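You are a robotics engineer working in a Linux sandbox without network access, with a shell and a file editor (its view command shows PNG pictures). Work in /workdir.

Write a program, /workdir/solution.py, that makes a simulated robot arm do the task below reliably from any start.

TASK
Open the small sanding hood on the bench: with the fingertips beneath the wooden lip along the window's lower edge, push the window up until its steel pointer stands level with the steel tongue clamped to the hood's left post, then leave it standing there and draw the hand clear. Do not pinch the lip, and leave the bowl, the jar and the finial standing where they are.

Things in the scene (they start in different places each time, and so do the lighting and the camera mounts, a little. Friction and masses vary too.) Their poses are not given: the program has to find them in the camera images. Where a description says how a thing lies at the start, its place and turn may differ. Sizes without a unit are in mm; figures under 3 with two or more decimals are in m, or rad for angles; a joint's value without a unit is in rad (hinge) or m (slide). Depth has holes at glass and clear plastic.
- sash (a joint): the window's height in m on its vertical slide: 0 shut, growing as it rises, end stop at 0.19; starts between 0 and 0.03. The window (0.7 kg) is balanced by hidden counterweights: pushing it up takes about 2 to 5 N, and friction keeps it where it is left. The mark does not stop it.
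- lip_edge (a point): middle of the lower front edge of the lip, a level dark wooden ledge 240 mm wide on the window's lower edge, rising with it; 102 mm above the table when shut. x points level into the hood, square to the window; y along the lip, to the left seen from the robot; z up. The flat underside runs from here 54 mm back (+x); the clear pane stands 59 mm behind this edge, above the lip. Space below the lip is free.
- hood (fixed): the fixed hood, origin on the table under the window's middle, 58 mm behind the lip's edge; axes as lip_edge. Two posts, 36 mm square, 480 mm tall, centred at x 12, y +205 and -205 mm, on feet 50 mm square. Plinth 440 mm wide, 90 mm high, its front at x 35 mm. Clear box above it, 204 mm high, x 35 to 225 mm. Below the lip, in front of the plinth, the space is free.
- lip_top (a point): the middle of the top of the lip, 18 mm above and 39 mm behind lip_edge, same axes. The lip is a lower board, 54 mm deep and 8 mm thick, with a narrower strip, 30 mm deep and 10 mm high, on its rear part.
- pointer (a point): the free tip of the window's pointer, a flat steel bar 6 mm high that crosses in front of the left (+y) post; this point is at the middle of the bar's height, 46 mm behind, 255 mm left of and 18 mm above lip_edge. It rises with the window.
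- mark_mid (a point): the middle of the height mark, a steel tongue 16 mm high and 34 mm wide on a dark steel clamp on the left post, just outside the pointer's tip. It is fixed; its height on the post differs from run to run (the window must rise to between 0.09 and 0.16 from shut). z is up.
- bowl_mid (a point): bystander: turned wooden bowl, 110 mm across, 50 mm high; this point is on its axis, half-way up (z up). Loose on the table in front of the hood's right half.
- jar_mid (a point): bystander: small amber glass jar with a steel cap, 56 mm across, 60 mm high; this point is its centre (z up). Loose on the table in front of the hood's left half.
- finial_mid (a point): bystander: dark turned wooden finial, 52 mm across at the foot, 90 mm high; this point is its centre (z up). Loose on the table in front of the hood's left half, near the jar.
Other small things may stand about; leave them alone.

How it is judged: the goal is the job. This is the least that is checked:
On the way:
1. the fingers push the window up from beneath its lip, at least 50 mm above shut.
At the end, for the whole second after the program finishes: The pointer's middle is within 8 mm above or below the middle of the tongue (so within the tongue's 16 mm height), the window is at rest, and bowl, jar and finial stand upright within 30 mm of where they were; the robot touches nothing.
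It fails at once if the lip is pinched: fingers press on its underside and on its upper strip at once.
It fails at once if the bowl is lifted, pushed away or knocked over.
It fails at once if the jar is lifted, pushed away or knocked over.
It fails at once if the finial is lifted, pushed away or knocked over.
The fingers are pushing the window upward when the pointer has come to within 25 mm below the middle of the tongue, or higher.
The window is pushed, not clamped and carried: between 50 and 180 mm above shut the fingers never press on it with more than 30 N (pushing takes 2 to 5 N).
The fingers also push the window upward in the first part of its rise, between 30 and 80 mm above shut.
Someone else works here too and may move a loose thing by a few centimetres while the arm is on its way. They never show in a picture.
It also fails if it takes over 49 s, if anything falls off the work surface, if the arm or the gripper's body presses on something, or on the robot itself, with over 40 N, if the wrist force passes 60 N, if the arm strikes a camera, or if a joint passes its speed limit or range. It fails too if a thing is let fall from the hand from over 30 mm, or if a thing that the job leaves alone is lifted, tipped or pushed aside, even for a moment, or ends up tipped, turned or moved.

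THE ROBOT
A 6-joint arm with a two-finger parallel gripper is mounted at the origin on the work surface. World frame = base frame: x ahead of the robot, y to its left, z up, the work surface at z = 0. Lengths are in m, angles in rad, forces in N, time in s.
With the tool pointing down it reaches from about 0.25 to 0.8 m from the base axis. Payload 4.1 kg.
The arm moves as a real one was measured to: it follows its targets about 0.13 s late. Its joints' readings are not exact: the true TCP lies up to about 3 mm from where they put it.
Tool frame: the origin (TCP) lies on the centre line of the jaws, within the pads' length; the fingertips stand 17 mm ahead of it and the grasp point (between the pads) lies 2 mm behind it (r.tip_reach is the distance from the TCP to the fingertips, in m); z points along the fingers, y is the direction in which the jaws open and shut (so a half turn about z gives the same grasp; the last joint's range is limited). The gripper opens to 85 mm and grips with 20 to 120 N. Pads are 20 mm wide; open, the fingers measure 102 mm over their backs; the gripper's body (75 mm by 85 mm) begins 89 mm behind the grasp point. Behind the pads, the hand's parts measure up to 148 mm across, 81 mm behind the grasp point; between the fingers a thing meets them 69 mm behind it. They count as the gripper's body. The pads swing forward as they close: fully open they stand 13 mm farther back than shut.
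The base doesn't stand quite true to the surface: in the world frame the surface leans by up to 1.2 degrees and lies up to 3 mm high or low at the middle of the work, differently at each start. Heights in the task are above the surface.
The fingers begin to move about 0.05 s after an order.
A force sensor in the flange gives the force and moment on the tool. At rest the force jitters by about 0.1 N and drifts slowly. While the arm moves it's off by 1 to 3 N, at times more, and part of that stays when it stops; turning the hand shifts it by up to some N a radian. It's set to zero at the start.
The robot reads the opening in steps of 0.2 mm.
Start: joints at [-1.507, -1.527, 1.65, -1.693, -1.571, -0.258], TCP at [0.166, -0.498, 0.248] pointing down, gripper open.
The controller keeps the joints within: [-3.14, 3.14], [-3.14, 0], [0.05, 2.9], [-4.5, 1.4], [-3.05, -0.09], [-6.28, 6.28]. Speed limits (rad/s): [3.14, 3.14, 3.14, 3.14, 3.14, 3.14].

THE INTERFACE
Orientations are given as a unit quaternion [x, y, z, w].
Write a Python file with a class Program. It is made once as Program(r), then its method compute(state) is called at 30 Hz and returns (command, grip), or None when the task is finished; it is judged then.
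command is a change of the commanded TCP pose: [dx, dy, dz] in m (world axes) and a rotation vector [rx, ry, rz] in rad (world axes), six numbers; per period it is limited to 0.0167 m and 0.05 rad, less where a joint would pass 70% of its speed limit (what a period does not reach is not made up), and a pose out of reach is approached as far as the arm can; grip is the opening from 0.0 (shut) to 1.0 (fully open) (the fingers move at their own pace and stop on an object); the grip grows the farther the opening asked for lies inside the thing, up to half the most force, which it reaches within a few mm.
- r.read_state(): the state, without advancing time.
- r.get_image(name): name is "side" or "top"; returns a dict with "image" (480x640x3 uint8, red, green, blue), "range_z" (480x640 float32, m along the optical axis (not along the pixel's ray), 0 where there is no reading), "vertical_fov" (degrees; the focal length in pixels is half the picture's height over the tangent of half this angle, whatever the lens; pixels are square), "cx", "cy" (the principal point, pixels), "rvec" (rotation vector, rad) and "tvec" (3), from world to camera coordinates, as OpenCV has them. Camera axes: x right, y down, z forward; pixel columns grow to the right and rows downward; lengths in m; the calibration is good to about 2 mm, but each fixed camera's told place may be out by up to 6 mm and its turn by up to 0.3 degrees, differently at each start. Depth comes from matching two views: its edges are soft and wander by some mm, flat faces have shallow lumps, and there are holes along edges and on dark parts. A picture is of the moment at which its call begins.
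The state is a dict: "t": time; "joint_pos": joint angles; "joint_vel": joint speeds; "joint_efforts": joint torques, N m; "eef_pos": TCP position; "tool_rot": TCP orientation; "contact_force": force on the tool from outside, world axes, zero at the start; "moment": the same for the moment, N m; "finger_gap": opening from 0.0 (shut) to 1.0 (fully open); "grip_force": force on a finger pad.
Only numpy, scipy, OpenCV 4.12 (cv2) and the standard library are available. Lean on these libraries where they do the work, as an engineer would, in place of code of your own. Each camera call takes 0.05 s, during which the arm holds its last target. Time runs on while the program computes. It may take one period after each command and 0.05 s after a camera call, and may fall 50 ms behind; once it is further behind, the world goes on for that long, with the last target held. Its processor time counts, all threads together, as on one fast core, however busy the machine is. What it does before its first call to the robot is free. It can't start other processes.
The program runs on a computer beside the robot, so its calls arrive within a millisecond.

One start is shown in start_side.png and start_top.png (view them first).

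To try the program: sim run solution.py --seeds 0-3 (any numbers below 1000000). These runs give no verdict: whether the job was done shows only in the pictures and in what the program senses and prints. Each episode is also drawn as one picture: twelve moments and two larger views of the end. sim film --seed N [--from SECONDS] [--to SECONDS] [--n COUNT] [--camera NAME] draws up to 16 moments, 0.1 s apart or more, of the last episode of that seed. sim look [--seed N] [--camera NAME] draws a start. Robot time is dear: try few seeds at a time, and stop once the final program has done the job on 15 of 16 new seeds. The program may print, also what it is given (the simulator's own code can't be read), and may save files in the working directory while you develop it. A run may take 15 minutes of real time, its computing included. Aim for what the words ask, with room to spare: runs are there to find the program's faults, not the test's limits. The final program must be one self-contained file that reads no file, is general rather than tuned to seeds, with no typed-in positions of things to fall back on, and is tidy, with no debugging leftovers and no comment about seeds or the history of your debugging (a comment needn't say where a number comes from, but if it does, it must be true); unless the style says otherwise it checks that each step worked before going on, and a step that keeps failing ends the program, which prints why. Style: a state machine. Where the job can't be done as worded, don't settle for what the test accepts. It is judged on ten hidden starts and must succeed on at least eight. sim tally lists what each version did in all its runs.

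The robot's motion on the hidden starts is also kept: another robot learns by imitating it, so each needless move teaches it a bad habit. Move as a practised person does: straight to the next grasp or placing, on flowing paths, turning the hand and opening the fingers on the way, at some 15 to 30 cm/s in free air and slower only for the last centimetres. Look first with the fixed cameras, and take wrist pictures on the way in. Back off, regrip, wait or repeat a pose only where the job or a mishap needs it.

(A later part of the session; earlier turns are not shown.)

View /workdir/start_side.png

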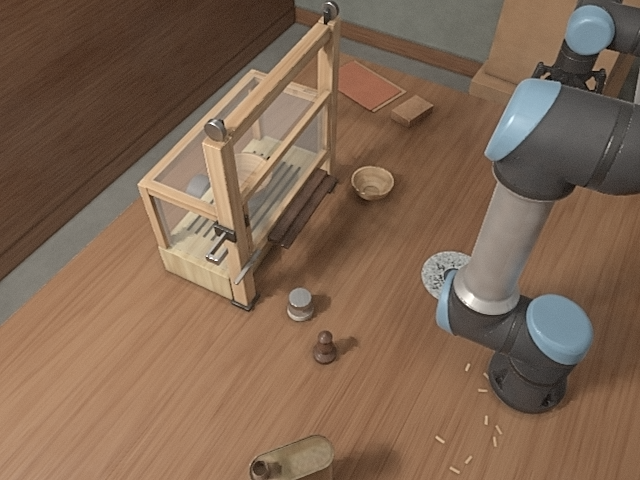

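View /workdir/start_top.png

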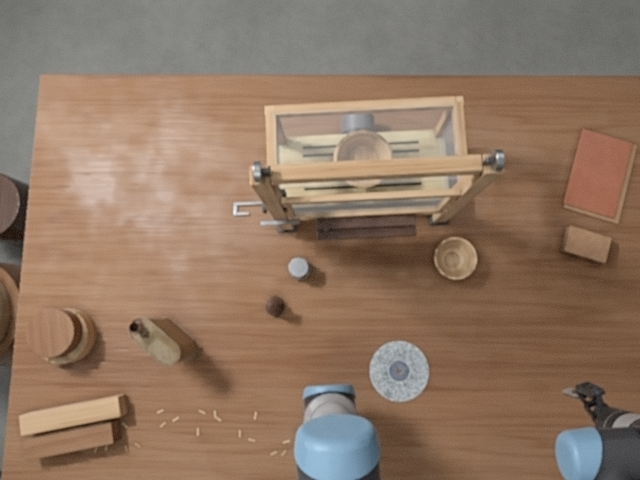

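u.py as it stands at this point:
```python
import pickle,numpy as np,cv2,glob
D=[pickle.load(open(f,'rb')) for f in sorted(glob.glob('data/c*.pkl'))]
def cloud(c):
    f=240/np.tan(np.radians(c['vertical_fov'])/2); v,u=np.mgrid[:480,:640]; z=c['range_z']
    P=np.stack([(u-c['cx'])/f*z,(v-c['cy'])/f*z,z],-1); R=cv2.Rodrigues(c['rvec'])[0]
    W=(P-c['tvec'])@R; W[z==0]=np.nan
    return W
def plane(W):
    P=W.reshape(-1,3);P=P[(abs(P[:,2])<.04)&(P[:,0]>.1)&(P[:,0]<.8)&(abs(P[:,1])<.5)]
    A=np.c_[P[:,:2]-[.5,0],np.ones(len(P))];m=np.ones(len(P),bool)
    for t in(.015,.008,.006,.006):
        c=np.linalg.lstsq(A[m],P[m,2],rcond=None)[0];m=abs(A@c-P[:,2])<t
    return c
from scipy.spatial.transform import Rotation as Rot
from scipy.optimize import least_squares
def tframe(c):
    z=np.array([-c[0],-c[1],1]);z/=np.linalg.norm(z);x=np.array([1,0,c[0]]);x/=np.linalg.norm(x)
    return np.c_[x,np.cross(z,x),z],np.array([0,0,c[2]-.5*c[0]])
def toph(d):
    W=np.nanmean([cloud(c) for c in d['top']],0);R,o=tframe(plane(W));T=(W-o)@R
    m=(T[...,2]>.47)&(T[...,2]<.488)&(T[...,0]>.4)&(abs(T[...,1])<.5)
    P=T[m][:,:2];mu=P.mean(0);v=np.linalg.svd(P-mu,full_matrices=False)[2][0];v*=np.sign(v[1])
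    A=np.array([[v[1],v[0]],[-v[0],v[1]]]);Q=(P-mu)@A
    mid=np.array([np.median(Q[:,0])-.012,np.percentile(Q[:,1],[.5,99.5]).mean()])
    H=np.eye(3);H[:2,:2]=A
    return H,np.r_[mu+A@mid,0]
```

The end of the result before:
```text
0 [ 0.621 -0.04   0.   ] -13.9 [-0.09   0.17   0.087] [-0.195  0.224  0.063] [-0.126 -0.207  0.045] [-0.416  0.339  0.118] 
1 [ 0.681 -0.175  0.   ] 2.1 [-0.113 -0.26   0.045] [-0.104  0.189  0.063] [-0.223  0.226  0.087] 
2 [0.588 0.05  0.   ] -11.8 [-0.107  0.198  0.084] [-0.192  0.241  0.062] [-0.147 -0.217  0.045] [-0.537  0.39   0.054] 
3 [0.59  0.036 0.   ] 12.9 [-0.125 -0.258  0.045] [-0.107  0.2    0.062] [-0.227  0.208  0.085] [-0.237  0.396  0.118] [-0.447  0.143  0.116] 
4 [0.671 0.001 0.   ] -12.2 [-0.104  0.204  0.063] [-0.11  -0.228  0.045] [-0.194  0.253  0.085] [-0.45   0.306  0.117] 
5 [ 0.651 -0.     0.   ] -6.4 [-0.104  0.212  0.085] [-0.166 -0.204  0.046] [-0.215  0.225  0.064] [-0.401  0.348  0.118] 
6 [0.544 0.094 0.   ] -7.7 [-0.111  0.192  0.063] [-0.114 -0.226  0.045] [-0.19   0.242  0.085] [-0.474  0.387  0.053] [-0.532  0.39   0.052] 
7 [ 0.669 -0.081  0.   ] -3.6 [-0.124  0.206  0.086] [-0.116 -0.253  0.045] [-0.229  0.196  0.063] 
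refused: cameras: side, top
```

```bash
cd /workdir; cat > solution.py <<'E'
"""Push the sanding hood's window up to its mark, with shut fingertips under the lip.

States: LOOK -> REACH -> LIFT -> TRIM -> WITHDRAW -> CHECK.

The hand points into the hood, tipped downward far enough for the wrist to clear
the table and the upper arm. Its jaws are shut and lie along the lip, so they
cannot pinch it. Mark and pointer are measured by the same camera, so that
camera's errors of place largely cancel.
"""
from collections import deque

import cv2
import numpy as np
from scipy.interpolate import BSpline
from scipy.optimize import least_squares
from scipy.spatial.transform import Rotation

DT = 1 / 30

# The hood, in its own frame (m). Boxes are (centre, half sizes).
POST_X, POST_HEIGHT = 0.012, 0.480
POSTS = [((POST_X, y, POST_HEIGHT / 2), (0.018, 0.018, POST_HEIGHT / 2)) for y in (-0.205, 0.205)]
LIP_X, LIP_SHUT_Z = -0.058, 0.102
LIP = [((-0.031, 0.0, 0.106), (0.027, 0.120, 0.004)),
       ((-0.019, 0.0, 0.115), (0.015, 0.120, 0.005))]
LIP_TREADS = [(-0.052, -0.039, 0.110), (-0.028, -0.012, 0.120)]  # x from, x to, z when shut
POINTER_SHUT_Z = 0.120
TONGUE_HALF_HEIGHT = 0.008
MARK_RANGE = (0.09, 0.16)
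SURFACE_OFFSET_MAX = 0.003

# The hand.
PAD_HALF_WIDTH = 0.011
HAND_HALF_WIDTH = 0.074
TIP_OVERLAP = 0.018      # the lip's edge rests this far behind the fingertips
ENTRY_GAP = 0.015        # the fingers go in this far below the lip
BYSTANDER_MARGIN = 0.06  # room for a loose thing to be moved while the arm travels
PITCHES = np.radians([30, 33, 36, 39, 42])
ARM_MARGIN = 0.02

# Motion and checks.
FREE_SPEED, LIFT_SPEED, FINE_SPEED = 0.28, 0.12, 0.05
ACCELERATION, LIFT_ACCELERATION = 0.6, 0.35
TURN_SPEED = 1.0
TRIM_LENGTH = 0.030
RETREAT = 0.07
FORCE_LIMIT = 25.0
TRACKING_LIMIT = 0.02
LEVEL_TOLERANCE = 0.005
MAX_TRIES = 3


class StepFailed(Exception):
    """A step did not work; the message says why."""


# ---------------------------------------------------------------- perception

class Frame:
    """A rigid frame, given by its axes (columns) and origin in the parent frame."""

    def __init__(self, axes, origin):
        self.axes, self.origin = axes, np.asarray(origin, float)

    def to_local(self, points):
        return (points - self.origin) @ self.axes

    def to_parent(self, points):
        return np.asarray(points) @ self.axes.T + self.origin

    def placed(self, x, y, yaw):
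        """The frame that stands at (x, y) on this one's xy plane, turned by yaw."""
        return Frame(self.axes @ Rotation.from_euler("z", yaw).as_matrix(), self.to_parent([x, y, 0.0]))


def point_cloud(shots):
    """World points from the mean depth of several pictures by one camera."""
    shot = shots[0]
    depths = np.array([s["range_z"] for s in shots])
    v, u = np.nonzero((depths > 0).all(axis=0))
    z = depths.mean(axis=0)[v, u]
    focal = depths.shape[1] / 2 / np.tan(np.radians(shot["vertical_fov"]) / 2)
    in_camera = np.column_stack([(u - shot["cx"]) * z / focal, (v - shot["cy"]) * z / focal, z])
    return (in_camera - shot["tvec"]) @ cv2.Rodrigues(np.asarray(shot["rvec"], float))[0]


def crop(points, x=None, y=None, z=None):
    for axis, limits in enumerate((x, y, z)):
        if limits is not None:
            points = points[(points[:, axis] > limits[0]) & (points[:, axis] < limits[1])]
    return points


def thin(points, count):
    return points[::max(1, len(points) // count)]


def fit_table(cloud):
    """Coefficients (a, b, c) of the work surface z = a x + b y + c."""
    points = crop(cloud[::23], x=(0.1, 0.8), y=(-0.5, 0.5), z=(-0.04, 0.04))
    if len(points) < 300:
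        raise StepFailed("the table is not in view")
    design = np.column_stack([points[:, :2], np.ones(len(points))])
    keep = np.ones(len(points), bool)
    for band in (0.015, 0.008, 0.006, 0.006):
        plane = np.linalg.lstsq(design[keep], points[keep, 2], rcond=None)[0]
        keep = np.abs(design @ plane - points[:, 2]) < band
    return plane


def table_frame(plane):
    normal = np.array([-plane[0], -plane[1], 1.0])
    tilt = Rotation.align_vectors([normal / np.linalg.norm(normal)], [[0, 0, 1]])[0]
    return Frame(tilt.as_matrix(), [0, 0, plane[2]])


def find_crossbar(points):
    """Rough hood pose (x, y, yaw) on the table, from the bar that joins the posts' tops."""
    cell = 0.008
    top = crop(points, z=(POST_HEIGHT - 0.014, POST_HEIGHT + 0.010), x=(0.0, 1.0), y=(-0.8, 0.8))[:, :2]
    cells = ((top - [0.0, -0.8]) / cell).astype(int)
    grid = np.zeros((int(1.0 / cell) + 1, int(1.6 / cell) + 1), np.uint8)
    grid[cells[:, 0], cells[:, 1]] = 1
    count, labels = cv2.connectedComponents(cv2.dilate(grid, np.ones((3, 3), np.uint8)))
    labels = labels[cells[:, 0], cells[:, 1]]
    for label in range(1, count):
        bar = top[labels == label]
        if len(bar) < 500:
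            continue
        centre = bar.mean(axis=0)
        inward = np.linalg.eigh(np.cov(bar.T))[1][:, 0]
        inward *= np.sign(inward @ centre)
        left = np.array([-inward[1], inward[0]])
        ends = np.percentile((bar - centre) @ left, [0.5, 99.5])
        if 0.38 < np.ptp(ends) < 0.50 and np.std((bar - centre) @ inward) < 0.02:
            return np.append(centre + ends.mean() * left - POST_X * inward, np.arctan2(inward[1], inward[0]))
    raise StepFailed("the hood was not found")


def box_distance(points, boxes):
    """Signed distance from each point to the nearest of the boxes."""
    centres, halves = np.array(boxes).transpose(1, 0, 2)
    excess = np.abs(points[:, None] - centres) - halves
    return (np.linalg.norm(np.maximum(excess, 0), axis=2) + np.minimum(excess.max(axis=2), 0)).min(axis=1)


def densest(values, width):
    """The values in the fullest interval of the given width."""
    values = np.sort(values)
    if len(values) == 0:
        return values
    stops = np.searchsorted(values, values + width)
    first = np.argmax(stops - np.arange(len(values)))
    return values[first:stops[first]]


def measure_sash(points):
    """The window's height above shut, from the two treads of the lip (points in the hood's frame)."""
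    lip = crop(points, x=(LIP_X, 0.0), y=(-0.11, 0.11), z=(LIP_SHUT_Z - 0.01, LIP_SHUT_Z + 0.22))
    votes = np.concatenate([crop(lip, x=(near, far))[:, 2] - z for near, far, z in LIP_TREADS])
    votes = densest(votes, 0.010)
    if len(votes) < 80:
        raise StepFailed("the lip is not in view")
    return float(np.median(votes))


def fit_hood(points, guess):
    """Refine the hood pose (x, y, yaw) by fitting its posts and lip to points in the table's frame."""
    flat = Frame(np.eye(3), np.zeros(3))
    local = flat.placed(*guess).to_local(points)
    near = crop(local, x=(LIP_X - 0.02, 0.045), y=(-0.245, 0.245), z=(0.03, POST_HEIGHT - 0.05))
    sash = measure_sash(near)
    posts = thin(near[(np.abs(near[:, 1]) > 0.18) & (near[:, 0] > -0.025)], 500)
    lip = thin(crop(near, x=(LIP_X - 0.02, -0.008), y=(-0.135, 0.135),
                    z=(LIP_SHUT_Z + sash, LIP_SHUT_Z + sash + 0.026)), 500)

    def misfit(p):
        frame = flat.placed(*p[:3])
        return np.concatenate([box_distance(frame.to_local(posts), POSTS),
                               box_distance(frame.to_local(lip) - [0, 0, p[3]], LIP)])

    fit = least_squares(misfit, [0, 0, 0, sash], loss="cauchy", f_scale=0.002,
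                        x_scale=[0.01, 0.01, 0.05, 0.01], ftol=1e-3, max_nfev=20)
    if np.median(np.abs(fit.fun)) > 0.004:
        raise StepFailed("what was taken for the hood does not have its shape")
    return np.append(flat.placed(*guess).to_parent([*fit.x[:2], 0])[:2], guess[2] + fit.x[2])


def measure_mark(points):
    """The window height that brings the pointer level with the tongue (points in the hood's frame)."""
    top_shut = POINTER_SHUT_Z + TONGUE_HALF_HEIGHT
    heights = crop(points, y=(0.255, 0.305), x=(-0.025, 0.020),
                   z=(top_shut + MARK_RANGE[0] - 0.03, top_shut + MARK_RANGE[1] + 0.02))[:, 2]
    if len(heights) < 40:
        raise StepFailed("the mark is not in view")
    # Flanks and blurred edges lie below the top face, so it is the highest dense layer.
    upper = heights[heights > np.percentile(heights, 92) - 0.006]
    mark = float(np.median(densest(upper, 0.005))) - top_shut
    if not MARK_RANGE[0] - 0.008 < mark < MARK_RANGE[1] + 0.008:
        raise StepFailed("the mark seems to stand outside its range")
    return float(np.clip(mark, *MARK_RANGE))


def free_lane(points):
    """Where along the lip the hand goes in: the middle, unless loose things crowd it."""
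    things = crop(points, x=(-0.33, LIP_X - 0.02), y=(-0.35, 0.35), z=(0.035, 0.25))[:, 1]
    things = np.sort(things)
    stray = 5
    left, right = things[things >= 0], things[things < 0]
    left = left[stray] if len(left) > stray else np.inf
    right = right[-stray - 1] if len(right) > stray else -np.inf
    room = min(HAND_HALF_WIDTH + BYSTANDER_MARGIN, (left - right) / 2)
    lane = np.clip(np.clip(0.0, right + room, left - room), -0.08, 0.08)
    if min(left - lane, lane - right) < HAND_HALF_WIDTH:
        raise StepFailed("loose things block the way to the lip")
    return float(lane)


class Scene:
    """The hood's pose, the window's height, the mark and the free lane, from both cameras."""

    def __init__(self, top_shots, side_shots):
        clouds = [point_cloud(top_shots), point_cloud(side_shots)]
        planes = [fit_table(cloud) for cloud in clouds]
        tables = [table_frame(plane) for plane in planes]
        raised = [crop(table.to_local(crop(cloud, z=(0.01, 0.55))), x=(0.0, 1.0))
                  for table, cloud in zip(tables, clouds)]
        guess = find_crossbar(raised[0])
        poses = [fit_hood(points, guess) for points in raised]
        top, side = [Frame(np.eye(3), np.zeros(3)).placed(*pose).to_local(points)
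                     for pose, points in zip(poses, raised)]
        self.side_view = tables[1].placed(*poses[1])
        self.sash = measure_sash(side)
        if abs(self.sash - measure_sash(top)) > 0.008:
            raise StepFailed("the cameras disagree about the window's height")
        self.mark = measure_mark(side)
        self.lane = free_lane(top)

        # The surface's height at the middle of the work is known better than the cameras tell it.
        plane = np.mean(planes, axis=0)
        seen = plane @ [0.5, 0.0, 1.0]
        plane[2] += np.clip(seen / 3, -SURFACE_OFFSET_MAX, SURFACE_OFFSET_MAX) - seen
        self.hood = table_frame(plane).placed(*np.mean(poses, axis=0))

    def sash_in(self, side_shot):
        return measure_sash(self.side_view.to_local(point_cloud([side_shot])))


# ---------------------------------------------------------------- planning

def hand_rotation(yaw, pitch):
    """Tool orientation(s) with the jaws level, heading along yaw and tipped down by pitch."""
    yaw, pitch = np.broadcast_arrays(yaw, pitch)
    return Rotation.from_euler("ZYZ", np.stack([yaw, np.pi / 2 + pitch, np.full(yaw.shape, np.pi)], axis=-1))


def segment_distance(points, start, end):
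    span = end - start
    share = np.clip(np.sum((points - start) * span, axis=-1) / np.sum(span * span, axis=-1), 0, 1)
    return np.linalg.norm(points - start - share[..., None] * span, axis=-1)


def arm_clearance(tcp, pointing):
    """Least gap between the wrist and the base or upper arm over some tool poses (UR5e as capsules)."""
    shoulder, up = np.array([0, 0, 0.1625]), np.array([0.0, 0.0, 1.0])
    upper, fore, sideways, wrist_link, tool = 0.425, 0.3922, 0.1333, 0.0997, 0.291
    centre = tcp - tool * pointing
    radius = np.linalg.norm(centre[:, :2], axis=1)
    if radius.min() < sideways + 0.015:
        return -np.inf
    pan = np.arctan2(centre[:, 1], centre[:, 0]) - np.arcsin(sideways / radius)
    ahead = np.column_stack([np.cos(pan), np.sin(pan), np.zeros_like(pan)])
    axis = np.cross(up, ahead)
    link = np.cross(pointing, axis)
    link /= np.linalg.norm(link, axis=1, keepdims=True)
    knuckle = centre - wrist_link * link
    out, rise = np.sum(knuckle * ahead, axis=1), knuckle[:, 2] - shoulder[2]
    span = np.hypot(out, rise)
    lift = np.arctan2(rise, out) + np.arccos(np.clip((upper**2 + span**2 - fore**2) / (2 * upper * span), -1, 1))
    root = shoulder + 0.138 * axis
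    elbow = root + upper * (np.cos(lift)[:, None] * ahead + np.sin(lift)[:, None] * up)
    wrist = np.array([knuckle - 0.14 * axis, knuckle - 0.07 * axis, knuckle - 0.02 * link,
                      knuckle + 0.05 * link, centre, centre - 0.02 * pointing])
    return min(segment_distance(wrist, root, elbow).min() - 0.056,
               segment_distance(wrist, shoulder, root + 0.02 * axis).min() - 0.060,
               segment_distance(wrist, 0 * shoulder, shoulder).min() - 0.070) - 0.043


def spline(controls, samples=200):
    degree = min(3, len(controls) - 1)
    knots = np.r_[[0] * degree, np.linspace(0, 1, len(controls) - degree + 1), [1] * degree]
    return BSpline(knots, np.array(controls), degree)(np.linspace(0, 1, samples))


def path_length(points):
    return np.r_[0, np.cumsum(np.linalg.norm(np.diff(points, axis=0), axis=1))]


def timed(points, angles, speed_cap, end_speed=0.0):
    """Resample a path (positions, and yaw and pitch) to one target per period, within the motion limits."""
    length = path_length(points)
    steps = np.diff(length)
    bend = np.linalg.norm(np.gradient(np.gradient(points, length, axis=0), length, axis=0), axis=1)
    turn = np.linalg.norm(np.gradient(angles, length, axis=0), axis=1)
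    speed = np.minimum(np.minimum(speed_cap, TURN_SPEED / (turn + 1e-9)), np.sqrt(ACCELERATION / (bend + 1e-9)))
    speed[0], speed[-1] = 0.0, end_speed
    for i, step in enumerate(steps):
        speed[i + 1] = min(speed[i + 1], np.sqrt(speed[i]**2 + 2 * ACCELERATION * step))
    for i, step in reversed(list(enumerate(steps))):
        speed[i] = min(speed[i], np.sqrt(speed[i + 1]**2 + 2 * ACCELERATION * step))
    times = np.r_[0, np.cumsum(2 * steps / (speed[1:] + speed[:-1]))]
    ticks = np.linspace(0, times[-1], int(np.ceil(times[-1] / DT)) + 1)[1:]
    i = np.minimum(np.searchsorted(times, ticks) - 1, len(steps) - 1)
    elapsed = ticks - times[i]
    travelled = length[i] + speed[i] * elapsed + np.diff(speed)[i] / np.diff(times)[i] * elapsed**2 / 2
    return np.column_stack([np.interp(travelled, length, column) for column in np.hstack([points, angles]).T])


class Plan:
    """The hand's paths, in the hood's frame. A target is (x, y, z, yaw, pitch)."""

    def __init__(self, scene, tip_reach, start):
        self.lane, self.tip_reach = scene.lane, tip_reach
        for self.pitch in PITCHES:
            points, angles = self.reach_path(start, scene.sash)
            away = self.retreat_path(self.touch_point(scene.mark))
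            pointing = hand_rotation(*np.vstack([angles, [[0.0, self.pitch]] * len(away)]).T).apply([0, 0, 1])
            if arm_clearance(scene.hood.to_parent(np.vstack([points, away])),
                             pointing @ scene.hood.axes.T) > ARM_MARGIN:
                return
        raise StepFailed("the hood stands too near the base to get under its lip")

    def pointing(self):
        return np.array([np.cos(self.pitch), 0, -np.sin(self.pitch)])

    def touch_point(self, sash):
        """Where the TCP is when the pads' upper sides carry the lip at this window height."""
        pad_up = np.array([np.sin(self.pitch), 0, np.cos(self.pitch)])
        edge = np.array([LIP_X, self.lane, LIP_SHUT_Z + sash])
        return edge - PAD_HALF_WIDTH * pad_up + (TIP_OVERLAP - self.tip_reach) * self.pointing()

    def reach_path(self, start, sash):
        """One sweep: over the loose things, down in front of the lip, and in beneath it."""
        under = self.touch_point(sash) - [0, 0, ENTRY_GAP]
        controls = [start[:3], under + [-0.050, 0, 0.055], under - 0.040 * self.pointing(), under]
        aside = start[1] - self.lane
        if abs(aside) > 0.2:
            controls.insert(1, under + [-0.065, 0.3 * aside, 0.13])
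        points = spline(controls)
        length = path_length(points)
        share = np.clip(length / max(length[-1] - 0.04, 1e-3), 0, 1)[:, None]
        share = share**2 * (3 - 2 * share)
        return points, (1 - share) * start[3:] + share * [0.0, self.pitch]

    def retreat_path(self, start):
        """Dip away from the lip, then straight back."""
        return spline([start, start + [-0.008, 0, -0.006], start + [-0.03, 0, -0.006],
                       start + [-RETREAT, 0, 0.010]], 40)

    def reach(self, start, sash):
        points, angles = self.reach_path(start, sash)
        to_go = path_length(points)[-1] - path_length(points)
        return timed(points, angles, np.interp(to_go, [0.02, 0.14], [FINE_SPEED * 1.4, FREE_SPEED]))

    def retreat(self, start):
        points = self.retreat_path(start[:3])
        return timed(points, np.tile(start[3:], (len(points), 1)), 0.18)


# ---------------------------------------------------------------- state machine

class Program:
    """Each state's method moves self.target for one period and returns the next state."""

    def __init__(self, r):
        self.r = r
        self.state = self.look
        self.scene = self.plan = self.target = None
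        self.sent = None                 # commanded position and orientation, in the world
        self.trail = deque(maxlen=12)    # recent commanded positions
        self.path = deque()
        self.climb_speed = 0.0
        self.goal_z = self.touch_z = 0.0
        self.waited = 0
        self.failures = 0

    def compute(self, state):
        if self.sent is None:
            self.sent = np.array(state["eef_pos"]), Rotation.from_quat(state["tool_rot"])
        try:
            self.state = self.state(state)
        except StepFailed as reason:
            self.state = self.recover(reason)
        if self.state is None:
            return None
        if self.target is None:
            return np.zeros(6), 1.0
        return self.command(), 0.0

    def command(self):
        hood = self.scene.hood
        position = hood.to_parent(self.target[:3])
        rotation = Rotation.from_matrix(hood.axes) * hand_rotation(*self.target[3:])
        change = np.r_[position - self.sent[0], (rotation * self.sent[1].inv()).as_rotvec()]
        self.sent = position, rotation
        self.trail.append(position)
        return change

    def recover(self, reason):
        """Try again a few times: a look is repeated, a move is backed out of and checked."""
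        self.failures += 1
        print(f"{self.state.__name__}: {reason}")
        if self.failures >= MAX_TRIES or self.state in (self.reach, self.withdraw):
            print("Giving up.")
            return None
        if self.state in (self.look, self.check):
            return self.state
        return self.start_withdraw()

    def guard(self, state):
        force = np.linalg.norm(state["contact_force"])
        if force > FORCE_LIMIT:
            raise StepFailed(f"the hand meets {force:.0f} N")
        if self.trail and np.linalg.norm(np.array(self.trail) - state["eef_pos"], axis=1).min() > TRACKING_LIMIT:
            raise StepFailed("the arm has left its path")

    def arrived(self, state):
        """Whether the arm has caught up with its last target."""
        self.waited += 1
        if np.linalg.norm(state["eef_pos"] - self.sent[0]) < 0.001:
            return True
        if self.waited * DT > 1.0:
            raise StepFailed("the arm does not reach its target")
        return False

    def climb(self, wanted_speed):
        """Raise the target along the window's slide, braking so as to stop at goal_z."""
        to_go = max(self.goal_z - self.target[2], 0.0)
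        change = LIFT_ACCELERATION * DT
        self.climb_speed = min(np.clip(wanted_speed, self.climb_speed - change, self.climb_speed + change),
                               np.sqrt(LIFT_ACCELERATION * to_go), to_go / DT)
        self.target[2] += self.climb_speed * DT

    def look(self, state):
        top = [self.r.get_image("top")]
        side = [self.r.get_image("side") for _ in range(3)]
        self.scene = Scene(top, side)
        hood = self.scene.hood
        axes = hood.axes.T @ self.sent[1].as_matrix()
        yaw = np.arctan2(-axes[0, 1] * -1, -axes[1, 1])
        pitch = np.arctan2(-axes[2, 2], axes[:2, 2] @ [np.cos(yaw), np.sin(yaw)])
        start = np.r_[hood.to_local(self.sent[0]), yaw, pitch]
        self.plan = Plan(self.scene, self.r.tip_reach, start)
        self.target = start
        print(f"Window at {self.scene.sash * 1e3:.1f} mm, mark at {self.scene.mark * 1e3:.1f} mm.")
        return self.start_reach(self.scene.sash)

    def start_reach(self, sash):
        self.path = deque(self.plan.reach(self.target, sash))
        self.touch_z = self.plan.touch_point(sash)[2]
        self.goal_z = self.plan.touch_point(self.scene.mark)[2]
        self.climb_speed = 0.0
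        return self.reach

    def reach(self, state):
        self.guard(state)
        self.target = self.path.popleft()
        if self.path:
            return self.reach
        if state["finger_gap"] > 0.05:
            raise StepFailed("the fingers did not shut")
        return self.lift

    def lift(self, state):
        """Meet the lip gently, push, and short of the mark see where the window really is."""
        self.guard(state)
        to_trim = self.goal_z - TRIM_LENGTH - self.target[2]
        carrying = self.target[2] > self.touch_z + 0.005
        if carrying and to_trim <= 0:
            hand_z = self.scene.hood.to_local(self.r.read_state()["eef_pos"])[2]
            sash = self.scene.sash_in(self.r.get_image("side"))
            if abs(self.plan.touch_point(sash)[2] - hand_z) > ENTRY_GAP + 0.003:
                raise StepFailed("the window is not rising with the hand")
            self.goal_z = hand_z + self.scene.mark - sash
            self.climb(FINE_SPEED)
            self.waited = 0
            return self.trim
        braking = np.sqrt(FINE_SPEED**2 + 2 * LIFT_ACCELERATION * max(to_trim, 0.0))
        self.climb(min(LIFT_SPEED, braking) if carrying else FINE_SPEED)
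        return self.lift

    def trim(self, state):
        self.guard(state)
        self.climb(FINE_SPEED)
        if self.goal_z - self.target[2] < 1e-4 and self.arrived(state):
            return self.start_withdraw()
        return self.trim

    def start_withdraw(self):
        self.path = deque(self.plan.retreat(self.target))
        self.waited = 0
        return self.withdraw

    def withdraw(self, state):
        if self.path:
            self.target = self.path.popleft()
            return self.withdraw
        self.guard(state)
        return self.check if self.arrived(state) else self.withdraw

    def check(self, state):
        sash = self.scene.sash_in(self.r.get_image("side"))
        error = sash - self.scene.mark
        print(f"The pointer stands {error * 1e3:+.1f} mm from the middle of the tongue.")
        if error < -LEVEL_TOLERANCE:
            self.failures += 1
            if self.failures < MAX_TRIES:
                return self.start_reach(sash)
            print("Giving up: the window keeps ending below the mark.")
        elif error > TONGUE_HALF_HEIGHT:
            print("Giving up: the window stands above the mark.")
        return None
E
cat > t1.py <<'E'
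from u import D
import solution as S,numpy as np,time
np.set_printoptions(precision=4,suppress=True)
of=S.fit_hood
def f(p,g):
    r=of(p,g);print('  ',(r-g)*[1e3,1e3,57.3],end='');return r
S.fit_hood=f
for d in D:
    t=time.process_time();s=S.Scene(d['top'][:1],d['side']);t1=time.process_time();x=s.sash_in(d['side'][0]);t2=time.process_time()
    print('\n',s.hood.origin,'sash %.1f %.1f mark %.1f lane %.3f'%(s.sash*1e3,x*1e3,s.mark*1e3,s.lane),[round(S.measure_mark(s.side_view.to_local(S.point_cloud([c])))*1e3,1) for c in d['side']],round(t1-t,3),round(t2-t1,3))
E
OMP_NUM_THREADS=1 python3 t1.py
```

```text
   [-0.5046  1.5426 -0.05  ]   [-1.299   0.0499  0.3347]
 [ 0.6195 -0.0396 -0.0017] sash 3.1 2.9 mark 128.6 lane 0.000 [129.4, 129.0, 128.7] 0.258 0.071
   [-0.3867 -3.5184  0.3479]   [1.8081 1.3389 0.5903]
 [ 0.6813 -0.1767  0.003 ] sash 28.1 27.8 mark 122.0 lane 0.000 [122.1, 121.5, 121.6] 0.27 0.064
   [-1.3727  4.3864 -0.2912]   [5.1805 5.15   0.0926]
 [0.589  0.0535 0.0007] sash 15.9 15.6 mark 97.0 lane 0.000 [98.0, 97.8, 97.5] 0.196 0.071
   [-0.743  -2.8604  0.1806]   [  1.3107 -13.6175  -0.0442]
 [ 0.5896  0.0285 -0.0039] sash 9.2 9.6 mark 148.4 lane 0.000 [148.1, 148.4, 148.6] 0.22 0.062
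   [0.2227 0.8256 0.1584]   [ 7.1187 -2.8337  0.4346]
 [ 0.6741 -0.0005 -0.0045] sash 28.4 28.4 mark 142.8 lane 0.000 [142.2, 142.4, 142.5] 0.203 0.058
   [-0.343   1.8494  0.2055]   [-2.7126  4.0205  0.4843]
 [ 0.6498  0.0034 -0.0017] sash 7.9 7.9 mark 113.3 lane 0.000 [113.9, 114.7, 113.7] 0.22 0.067
   [-1.3504  1.8548 -0.0035]   [-2.194   9.7711  0.039 ]
 [0.5419 0.0987 0.0026] sash 4.5 4.2 mark 90.0 lane 0.035 [90.0, 90.0, 90.0] 0.169 0.043
   [-0.2782 -0.4839  0.2477]   [-0.6245  5.1094 -0.0928]
 [ 0.6681 -0.0793 -0.0006] sash 2.0 2.1 mark 135.4 lane 0.000 [135.0, 135.3, 136.2] 0.143 0.045
```

```bash
cd /workdir; python3 - <<'E'
s=open('solution.py').read()
s=s.replace('''def point_cloud(shots):
    """World points from the mean depth of several pictures by one camera."""
    shot = shots[0]
    depths = np.array([s["range_z"] for s in shots])
    v, u = np.nonzero((depths > 0).all(axis=0))
    z = depths.mean(axis=0)[v, u]
    focal = depths.shape[1] / 2 / np.tan(np.radians(shot["vertical_fov"]) / 2)
    in_camera = np.column_stack([(u - shot["cx"]) * z / focal, (v - shot["cy"]) * z / focal, z])
    return (in_camera - shot["tvec"]) @ cv2.Rodrigues(np.asarray(shot["rvec"], float))[0]
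''','''def point_cloud(shots, around=None):
    """World points from one camera's mean depth; if given, only from the pixels spanned by some world points."""
    shot = shots[0]
    depths = np.array([s["range_z"] for s in shots])
    focal = depths.shape[1] / 2 / np.tan(np.radians(shot["vertical_fov"]) / 2)
    rotation = cv2.Rodrigues(np.asarray(shot["rvec"], float))[0]
    valid = (depths > 0).all(axis=0)
    if around is not None:
        seen = around @ rotation.T + shot["tvec"]
        pixels = focal * seen[:, :2] / seen[:, 2:] + [shot["cx"], shot["cy"]]
        outline = cv2.convexHull(pixels.astype(np.int32))
        valid &= cv2.fillConvexPoly(np.zeros(valid.shape, np.uint8), outline, 1) > 0
    v, u = np.nonzero(valid)
    z = depths[:, v, u].mean(axis=0)
    in_camera = np.column_stack([(u - shot["cx"]) * z / focal, (v - shot["cy"]) * z / focal, z])
    return (in_camera - shot["tvec"]) @ rotation
''')
s=s.replace('''        return measure_sash(self.side_view.to_local(point_cloud([side_shot])))''','''        corners = self.side_view.to_parent(list(product(*LIP_TRAVEL)))
        return measure_sash(self.side_view.to_local(point_cloud([side_shot], corners)))''')
s=s.replace("crop(points, x=(LIP_X, 0.0), y=(-0.11, 0.11), z=(LIP_SHUT_Z - 0.01, LIP_SHUT_Z + 0.22))","crop(points, *LIP_TRAVEL)")
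s=s.replace("POINTER_SHUT_Z = ","LIP_TRAVEL = (LIP_X, 0.0), (-0.11, 0.11), (0.09, 0.32)  # the space the lip moves in\nPOINTER_SHUT_Z = ")
s=s.replace("from collections import deque\n","from collections import deque\nfrom itertools import product\n")
s=s.replace("self.lane = free_lane(top)","self.lane = free_lane(top[np.hypot(*raised[0][:, :2].T) > ARM_AT_REST_RADIUS])")
s=s.replace("ARM_MARGIN = 0.02\n","ARM_MARGIN = 0.02\nARM_AT_REST_RADIUS = 0.27  # nearer the base, the top camera sees the robot's own shoulder\n")
s=s.replace("np.arctan2(-axes[0, 1] * -1, -axes[1, 1])","np.arctan2(axes[0, 1], -axes[1, 1])")
s=s.replace("return float(np.clip(mark, *MARK_RANGE))","return mark")
open('solution.py','w').write(s)
E
OMP_NUM_THREADS=1 python3 t1.py | grep sash
cat > ov.py <<'E'
import solution as S,numpy as np,cv2
from itertools import product
def overlay(s,shots,sash,zoom=8,draw=True):
    c=shots[0];f=240/np.tan(np.radians(c['vertical_fov'])/2);R=cv2.Rodrigues(c['rvec'])[0]
    def pr(P):
        Q=s.side_view.to_parent(P)@R.T+c['tvec'];return f*Q[...,:2]/Q[...,2:]+[c['cx'],c['cy']]
    zm=.12+s.mark
    u,v=pr([-.012,.245,zm-.01]).astype(int);w=30
    im=np.mean([k['image'] for k in shots],0).astype('u1')[...,::-1]
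    im=cv2.resize(im[v-w:v+w,u-w:u+w],None,fx=zoom,fy=zoom,interpolation=cv2.INTER_CUBIC)
    def line(a,b,col):
        p=(pr([a,b])-[u-w,v-w]+.5)*zoom;cv2.line(im,tuple(p[0].astype(int)),tuple(p[1].astype(int)),col,1,cv2.LINE_AA)
    if draw:
      for z in(zm-.008,zm+.008): line([-.016,.258,z],[-.016,.292,z],(0,255,0))
      for z in(.117+sash,.123+sash): line([-.015,.18,z],[-.015,.255,z],(255,255,0))
      for z in(zm-.014,zm+.014): line([-.01,.231,z],[.034,.231,z],(0,0,255))
    return im
if __name__=='__main__':
    from u import D
    ims=[];PP=[];CC=[]
    for d in D:
        s=S.Scene(d['top'][:1],d['side']);ims.append(overlay(s,d['side'],s.sash))
        P=s.side_view.to_local(S.point_cloud(d['side']))-[0,0,s.mark+.12]
        ok=(np.array([k['range_z'] for k in d['side']])>0).all(0);C=d['side'][0]['image'][ok][:,::-1]
        m=(P[:,1]>.215)&(P[:,1]<.31)&(abs(P[:,0])<.045)&(abs(P[:,2])<.035);PP.append(P[m]);CC.append(C[m])
    P=np.vstack(PP);C=np.vstack(CC)
    def plot(m,a,b,ca,cb):
        im=np.full((480,640,3),255,'u1');k=6000
        for g in np.arange(-.5,.5,.01):
            col=(0,0,255) if abs(g)<1e-6 or abs(g-.25)<1e-6 else (210,210,210)
            cv2.line(im,(int(320+(g-ca)*k),0),(int(320+(g-ca)*k),999),col);cv2.line(im,(0,int(240-(g-cb)*k)),(999,int(240-(g-cb)*k)),col)
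        for p,c in zip(P[m],C[m]):cv2.circle(im,(int(320+(p[a]-ca)*k),int(240-(p[b]-cb)*k)),1,tuple(int(x) for x in c),-1)
        return im
    cv2.imwrite('z.png',np.vstack([np.hstack(ims[:4]),np.hstack(ims[4:8]),np.hstack([plot(P[:,0]<1,1,2,.265,0),plot(P[:,1]>.245,0,2,0,0),plot(abs(P[:,2]-.003)<.009,1,0,.265,0)])]))
E
python3 ov.py
```

View /workdir/z.png

```text
 [ 0.6195 -0.0396 -0.0017] sash 3.1 2.9 mark 128.6 lane 0.000 [129.4, 129.0, 128.7] 0.244 0.004
 [ 0.6813 -0.1767  0.003 ] sash 28.1 27.8 mark 122.0 lane 0.000 [122.1, 121.5, 121.6] 0.149 0.005
 [0.589  0.0535 0.0007] sash 15.9 15.6 mark 97.0 lane 0.000 [98.0, 97.8, 97.5] 0.181 0.004
 [ 0.5896  0.0285 -0.0039] sash 9.2 9.6 mark 148.4 lane 0.000 [148.1, 148.4, 148.6] 0.172 0.004
 [ 0.6741 -0.0005 -0.0045] sash 28.4 28.4 mark 142.8 lane 0.000 [142.2, 142.4, 142.5] 0.264 0.004
 [ 0.6498  0.0034 -0.0017] sash 7.9 7.9 mark 113.3 lane 0.000 [113.9, 114.7, 113.7] 0.185 0.004
 [0.5419 0.0987 0.0026] sash 4.5 4.2 mark 83.5 lane 0.000 [84.8, 84.3, 85.1] 0.214 0.004
 [ 0.6681 -0.0793 -0.0006] sash 2.0 2.1 mark 135.4 lane 0.000 [135.0, 135.3, 136.2] 0.166 0.004
```

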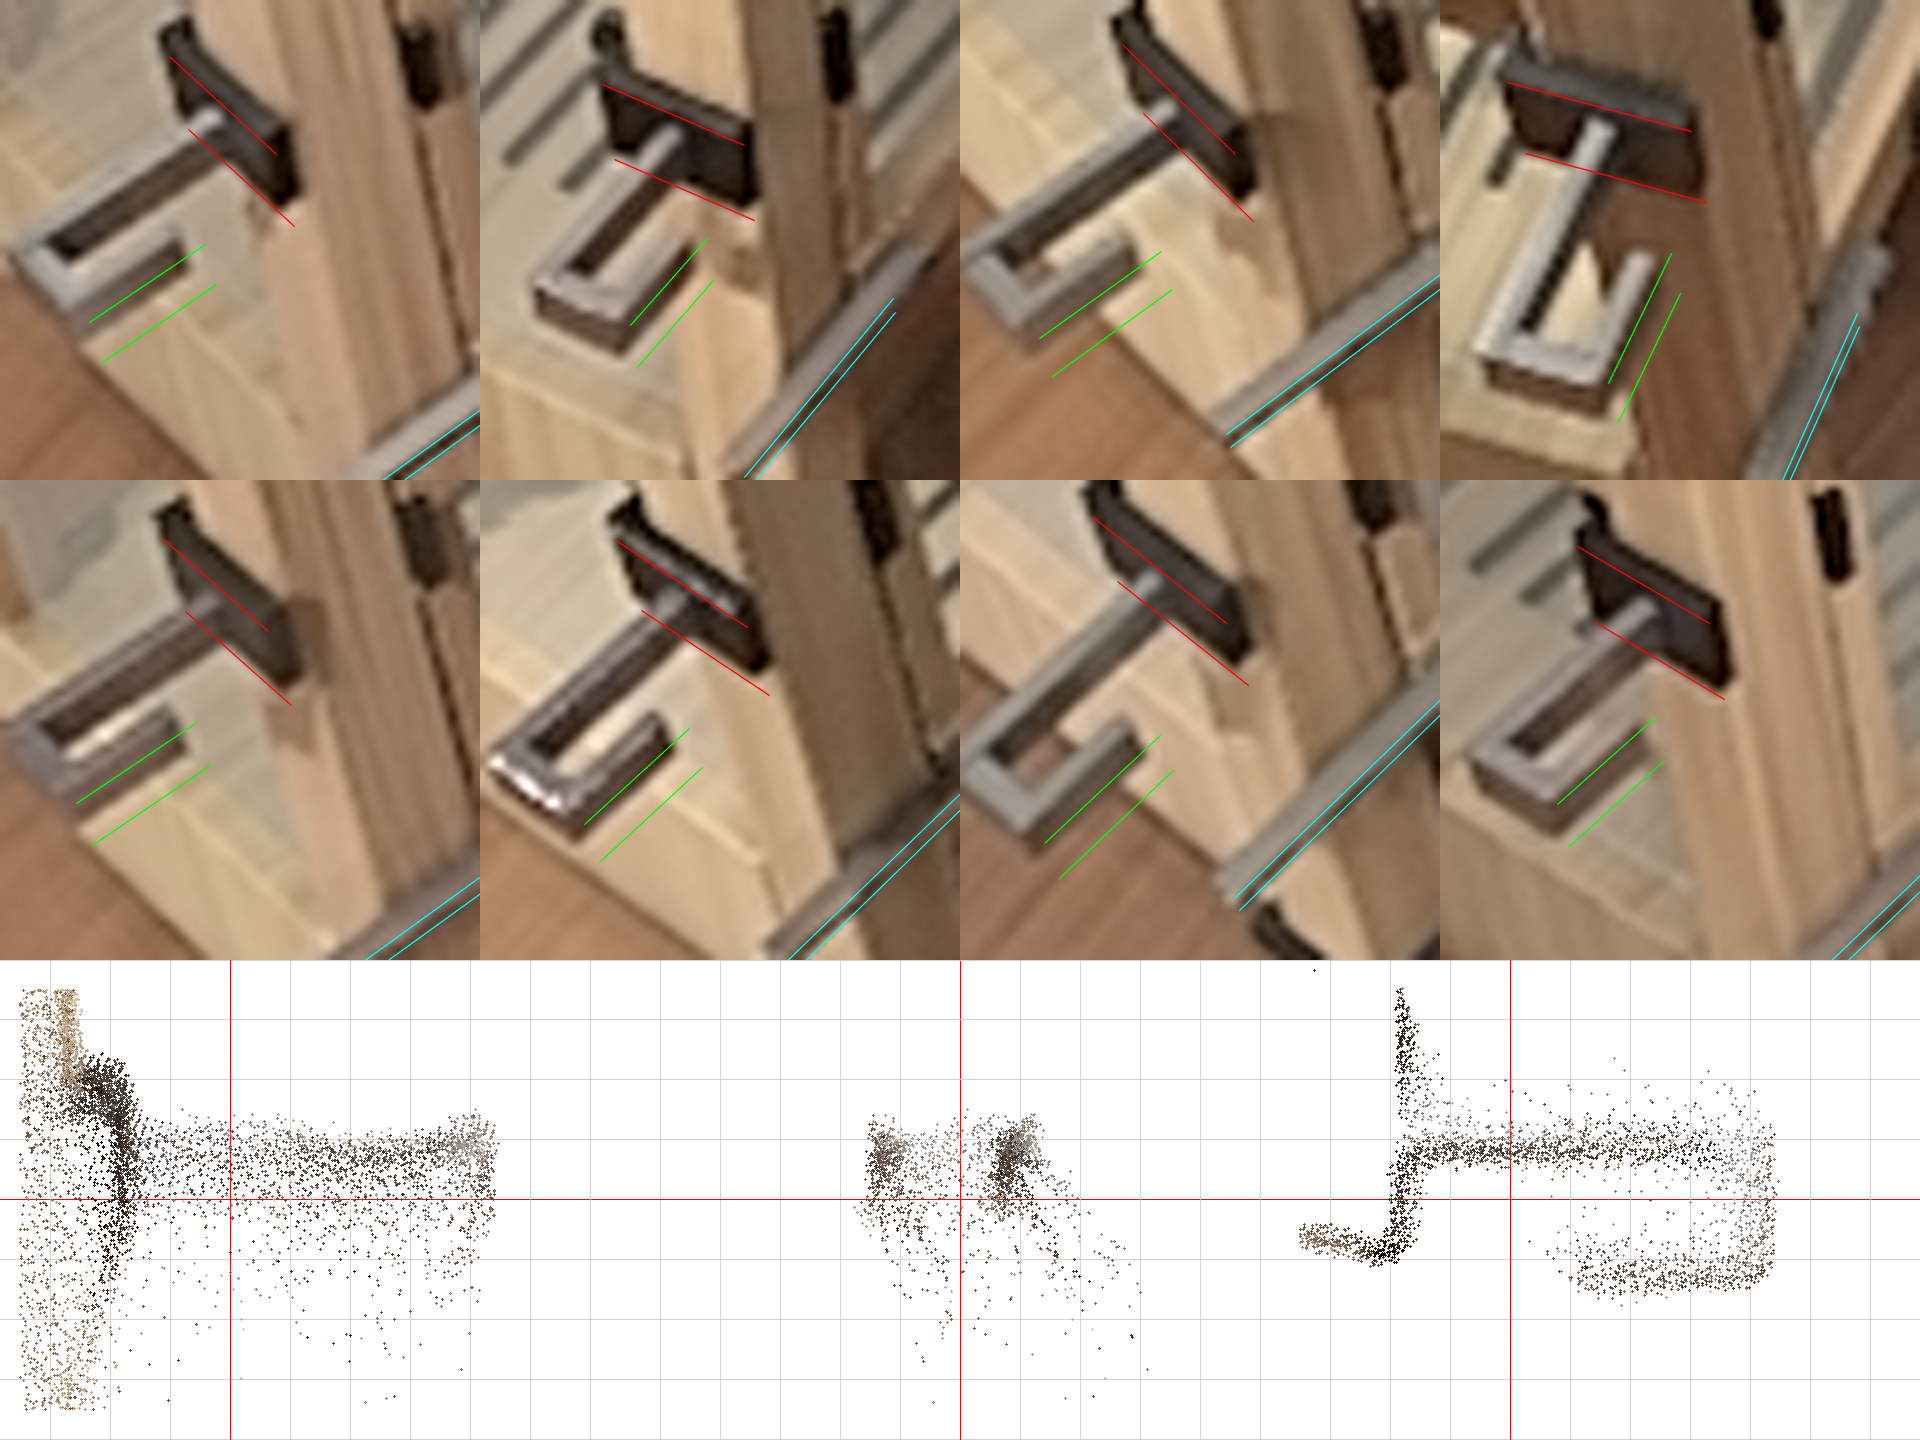

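```bash
cd /workdir; cat > geo.py <<'E'
from u import D
import solution as S,numpy as np,cv2,pickle
from scipy import ndimage as nd
from scipy.optimize import minimize
from itertools import product
np.set_printoptions(precision=1,suppress=True,linewidth=200)
V=[]
for d in D:
    sc=S.Scene(d['top'][:1],d['side']);vs=[];g=None
    for n in('top','side'):
        cl=S.point_cloud(d[n]);tb=S.table_frame(S.fit_table(cl));P=S.crop(tb.to_local(S.crop(cl,z=(.01,.55))),x=(0,1))
        if g is None:g=S.find_crossbar(P)
        F=tb.placed(*S.fit_hood(P,g));c=d[n][0];R=cv2.Rodrigues(c['rvec'])[0]
        im=np.mean([k['image'] for k in d[n]],0).astype('f4')
        vs.append(dict(R=R@F.axes,t=(R@F.origin+c['tvec'])*1e3,f=240/np.tan(np.radians(c['vertical_fov'])/2),c=np.array([c['cx'],c['cy']]),im=im))
    V.append((sc.sash*1e3,sc.mark*1e3,vs))
pickle.dump(V,open('V.pkl','wb'))
def pr(v,P):
    Q=P@v['R'].T+v['t'];return v['f']*Q[...,:2]/Q[...,2:]+v['c']
rows=[]
# rectify onto the plane of the bracket's top, for a guessed bias
for cam in(0,1):
  ims=[]
  for sash,mark,vs in V:
    v=vs[cam];X,Y=np.meshgrid(np.arange(45,-35,-.2),np.arange(310,214,-.2),indexing='ij')
    p=pr(v,np.stack([X,Y,X*0+128+mark+6],-1)).astype('f4')
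    im=cv2.remap(v['im'],p[...,0],p[...,1],cv2.INTER_CUBIC).clip(0,255).astype('u1')[...,::-1].copy()
    for x in range(-30,50,10):
        for y in range(220,310,10): cv2.circle(im,(int((310-y)*5),int((45-x)*5)),2,(0,0,255) if x==0 or y==250 else (0,255,0),-1)
    ims.append(im)
  rows+=[np.hstack(ims[:4]),np.hstack(ims[4:8])]
cv2.imwrite('z.png',np.vstack(rows))
E
python3 geo.py
```

View /workdir/z.png

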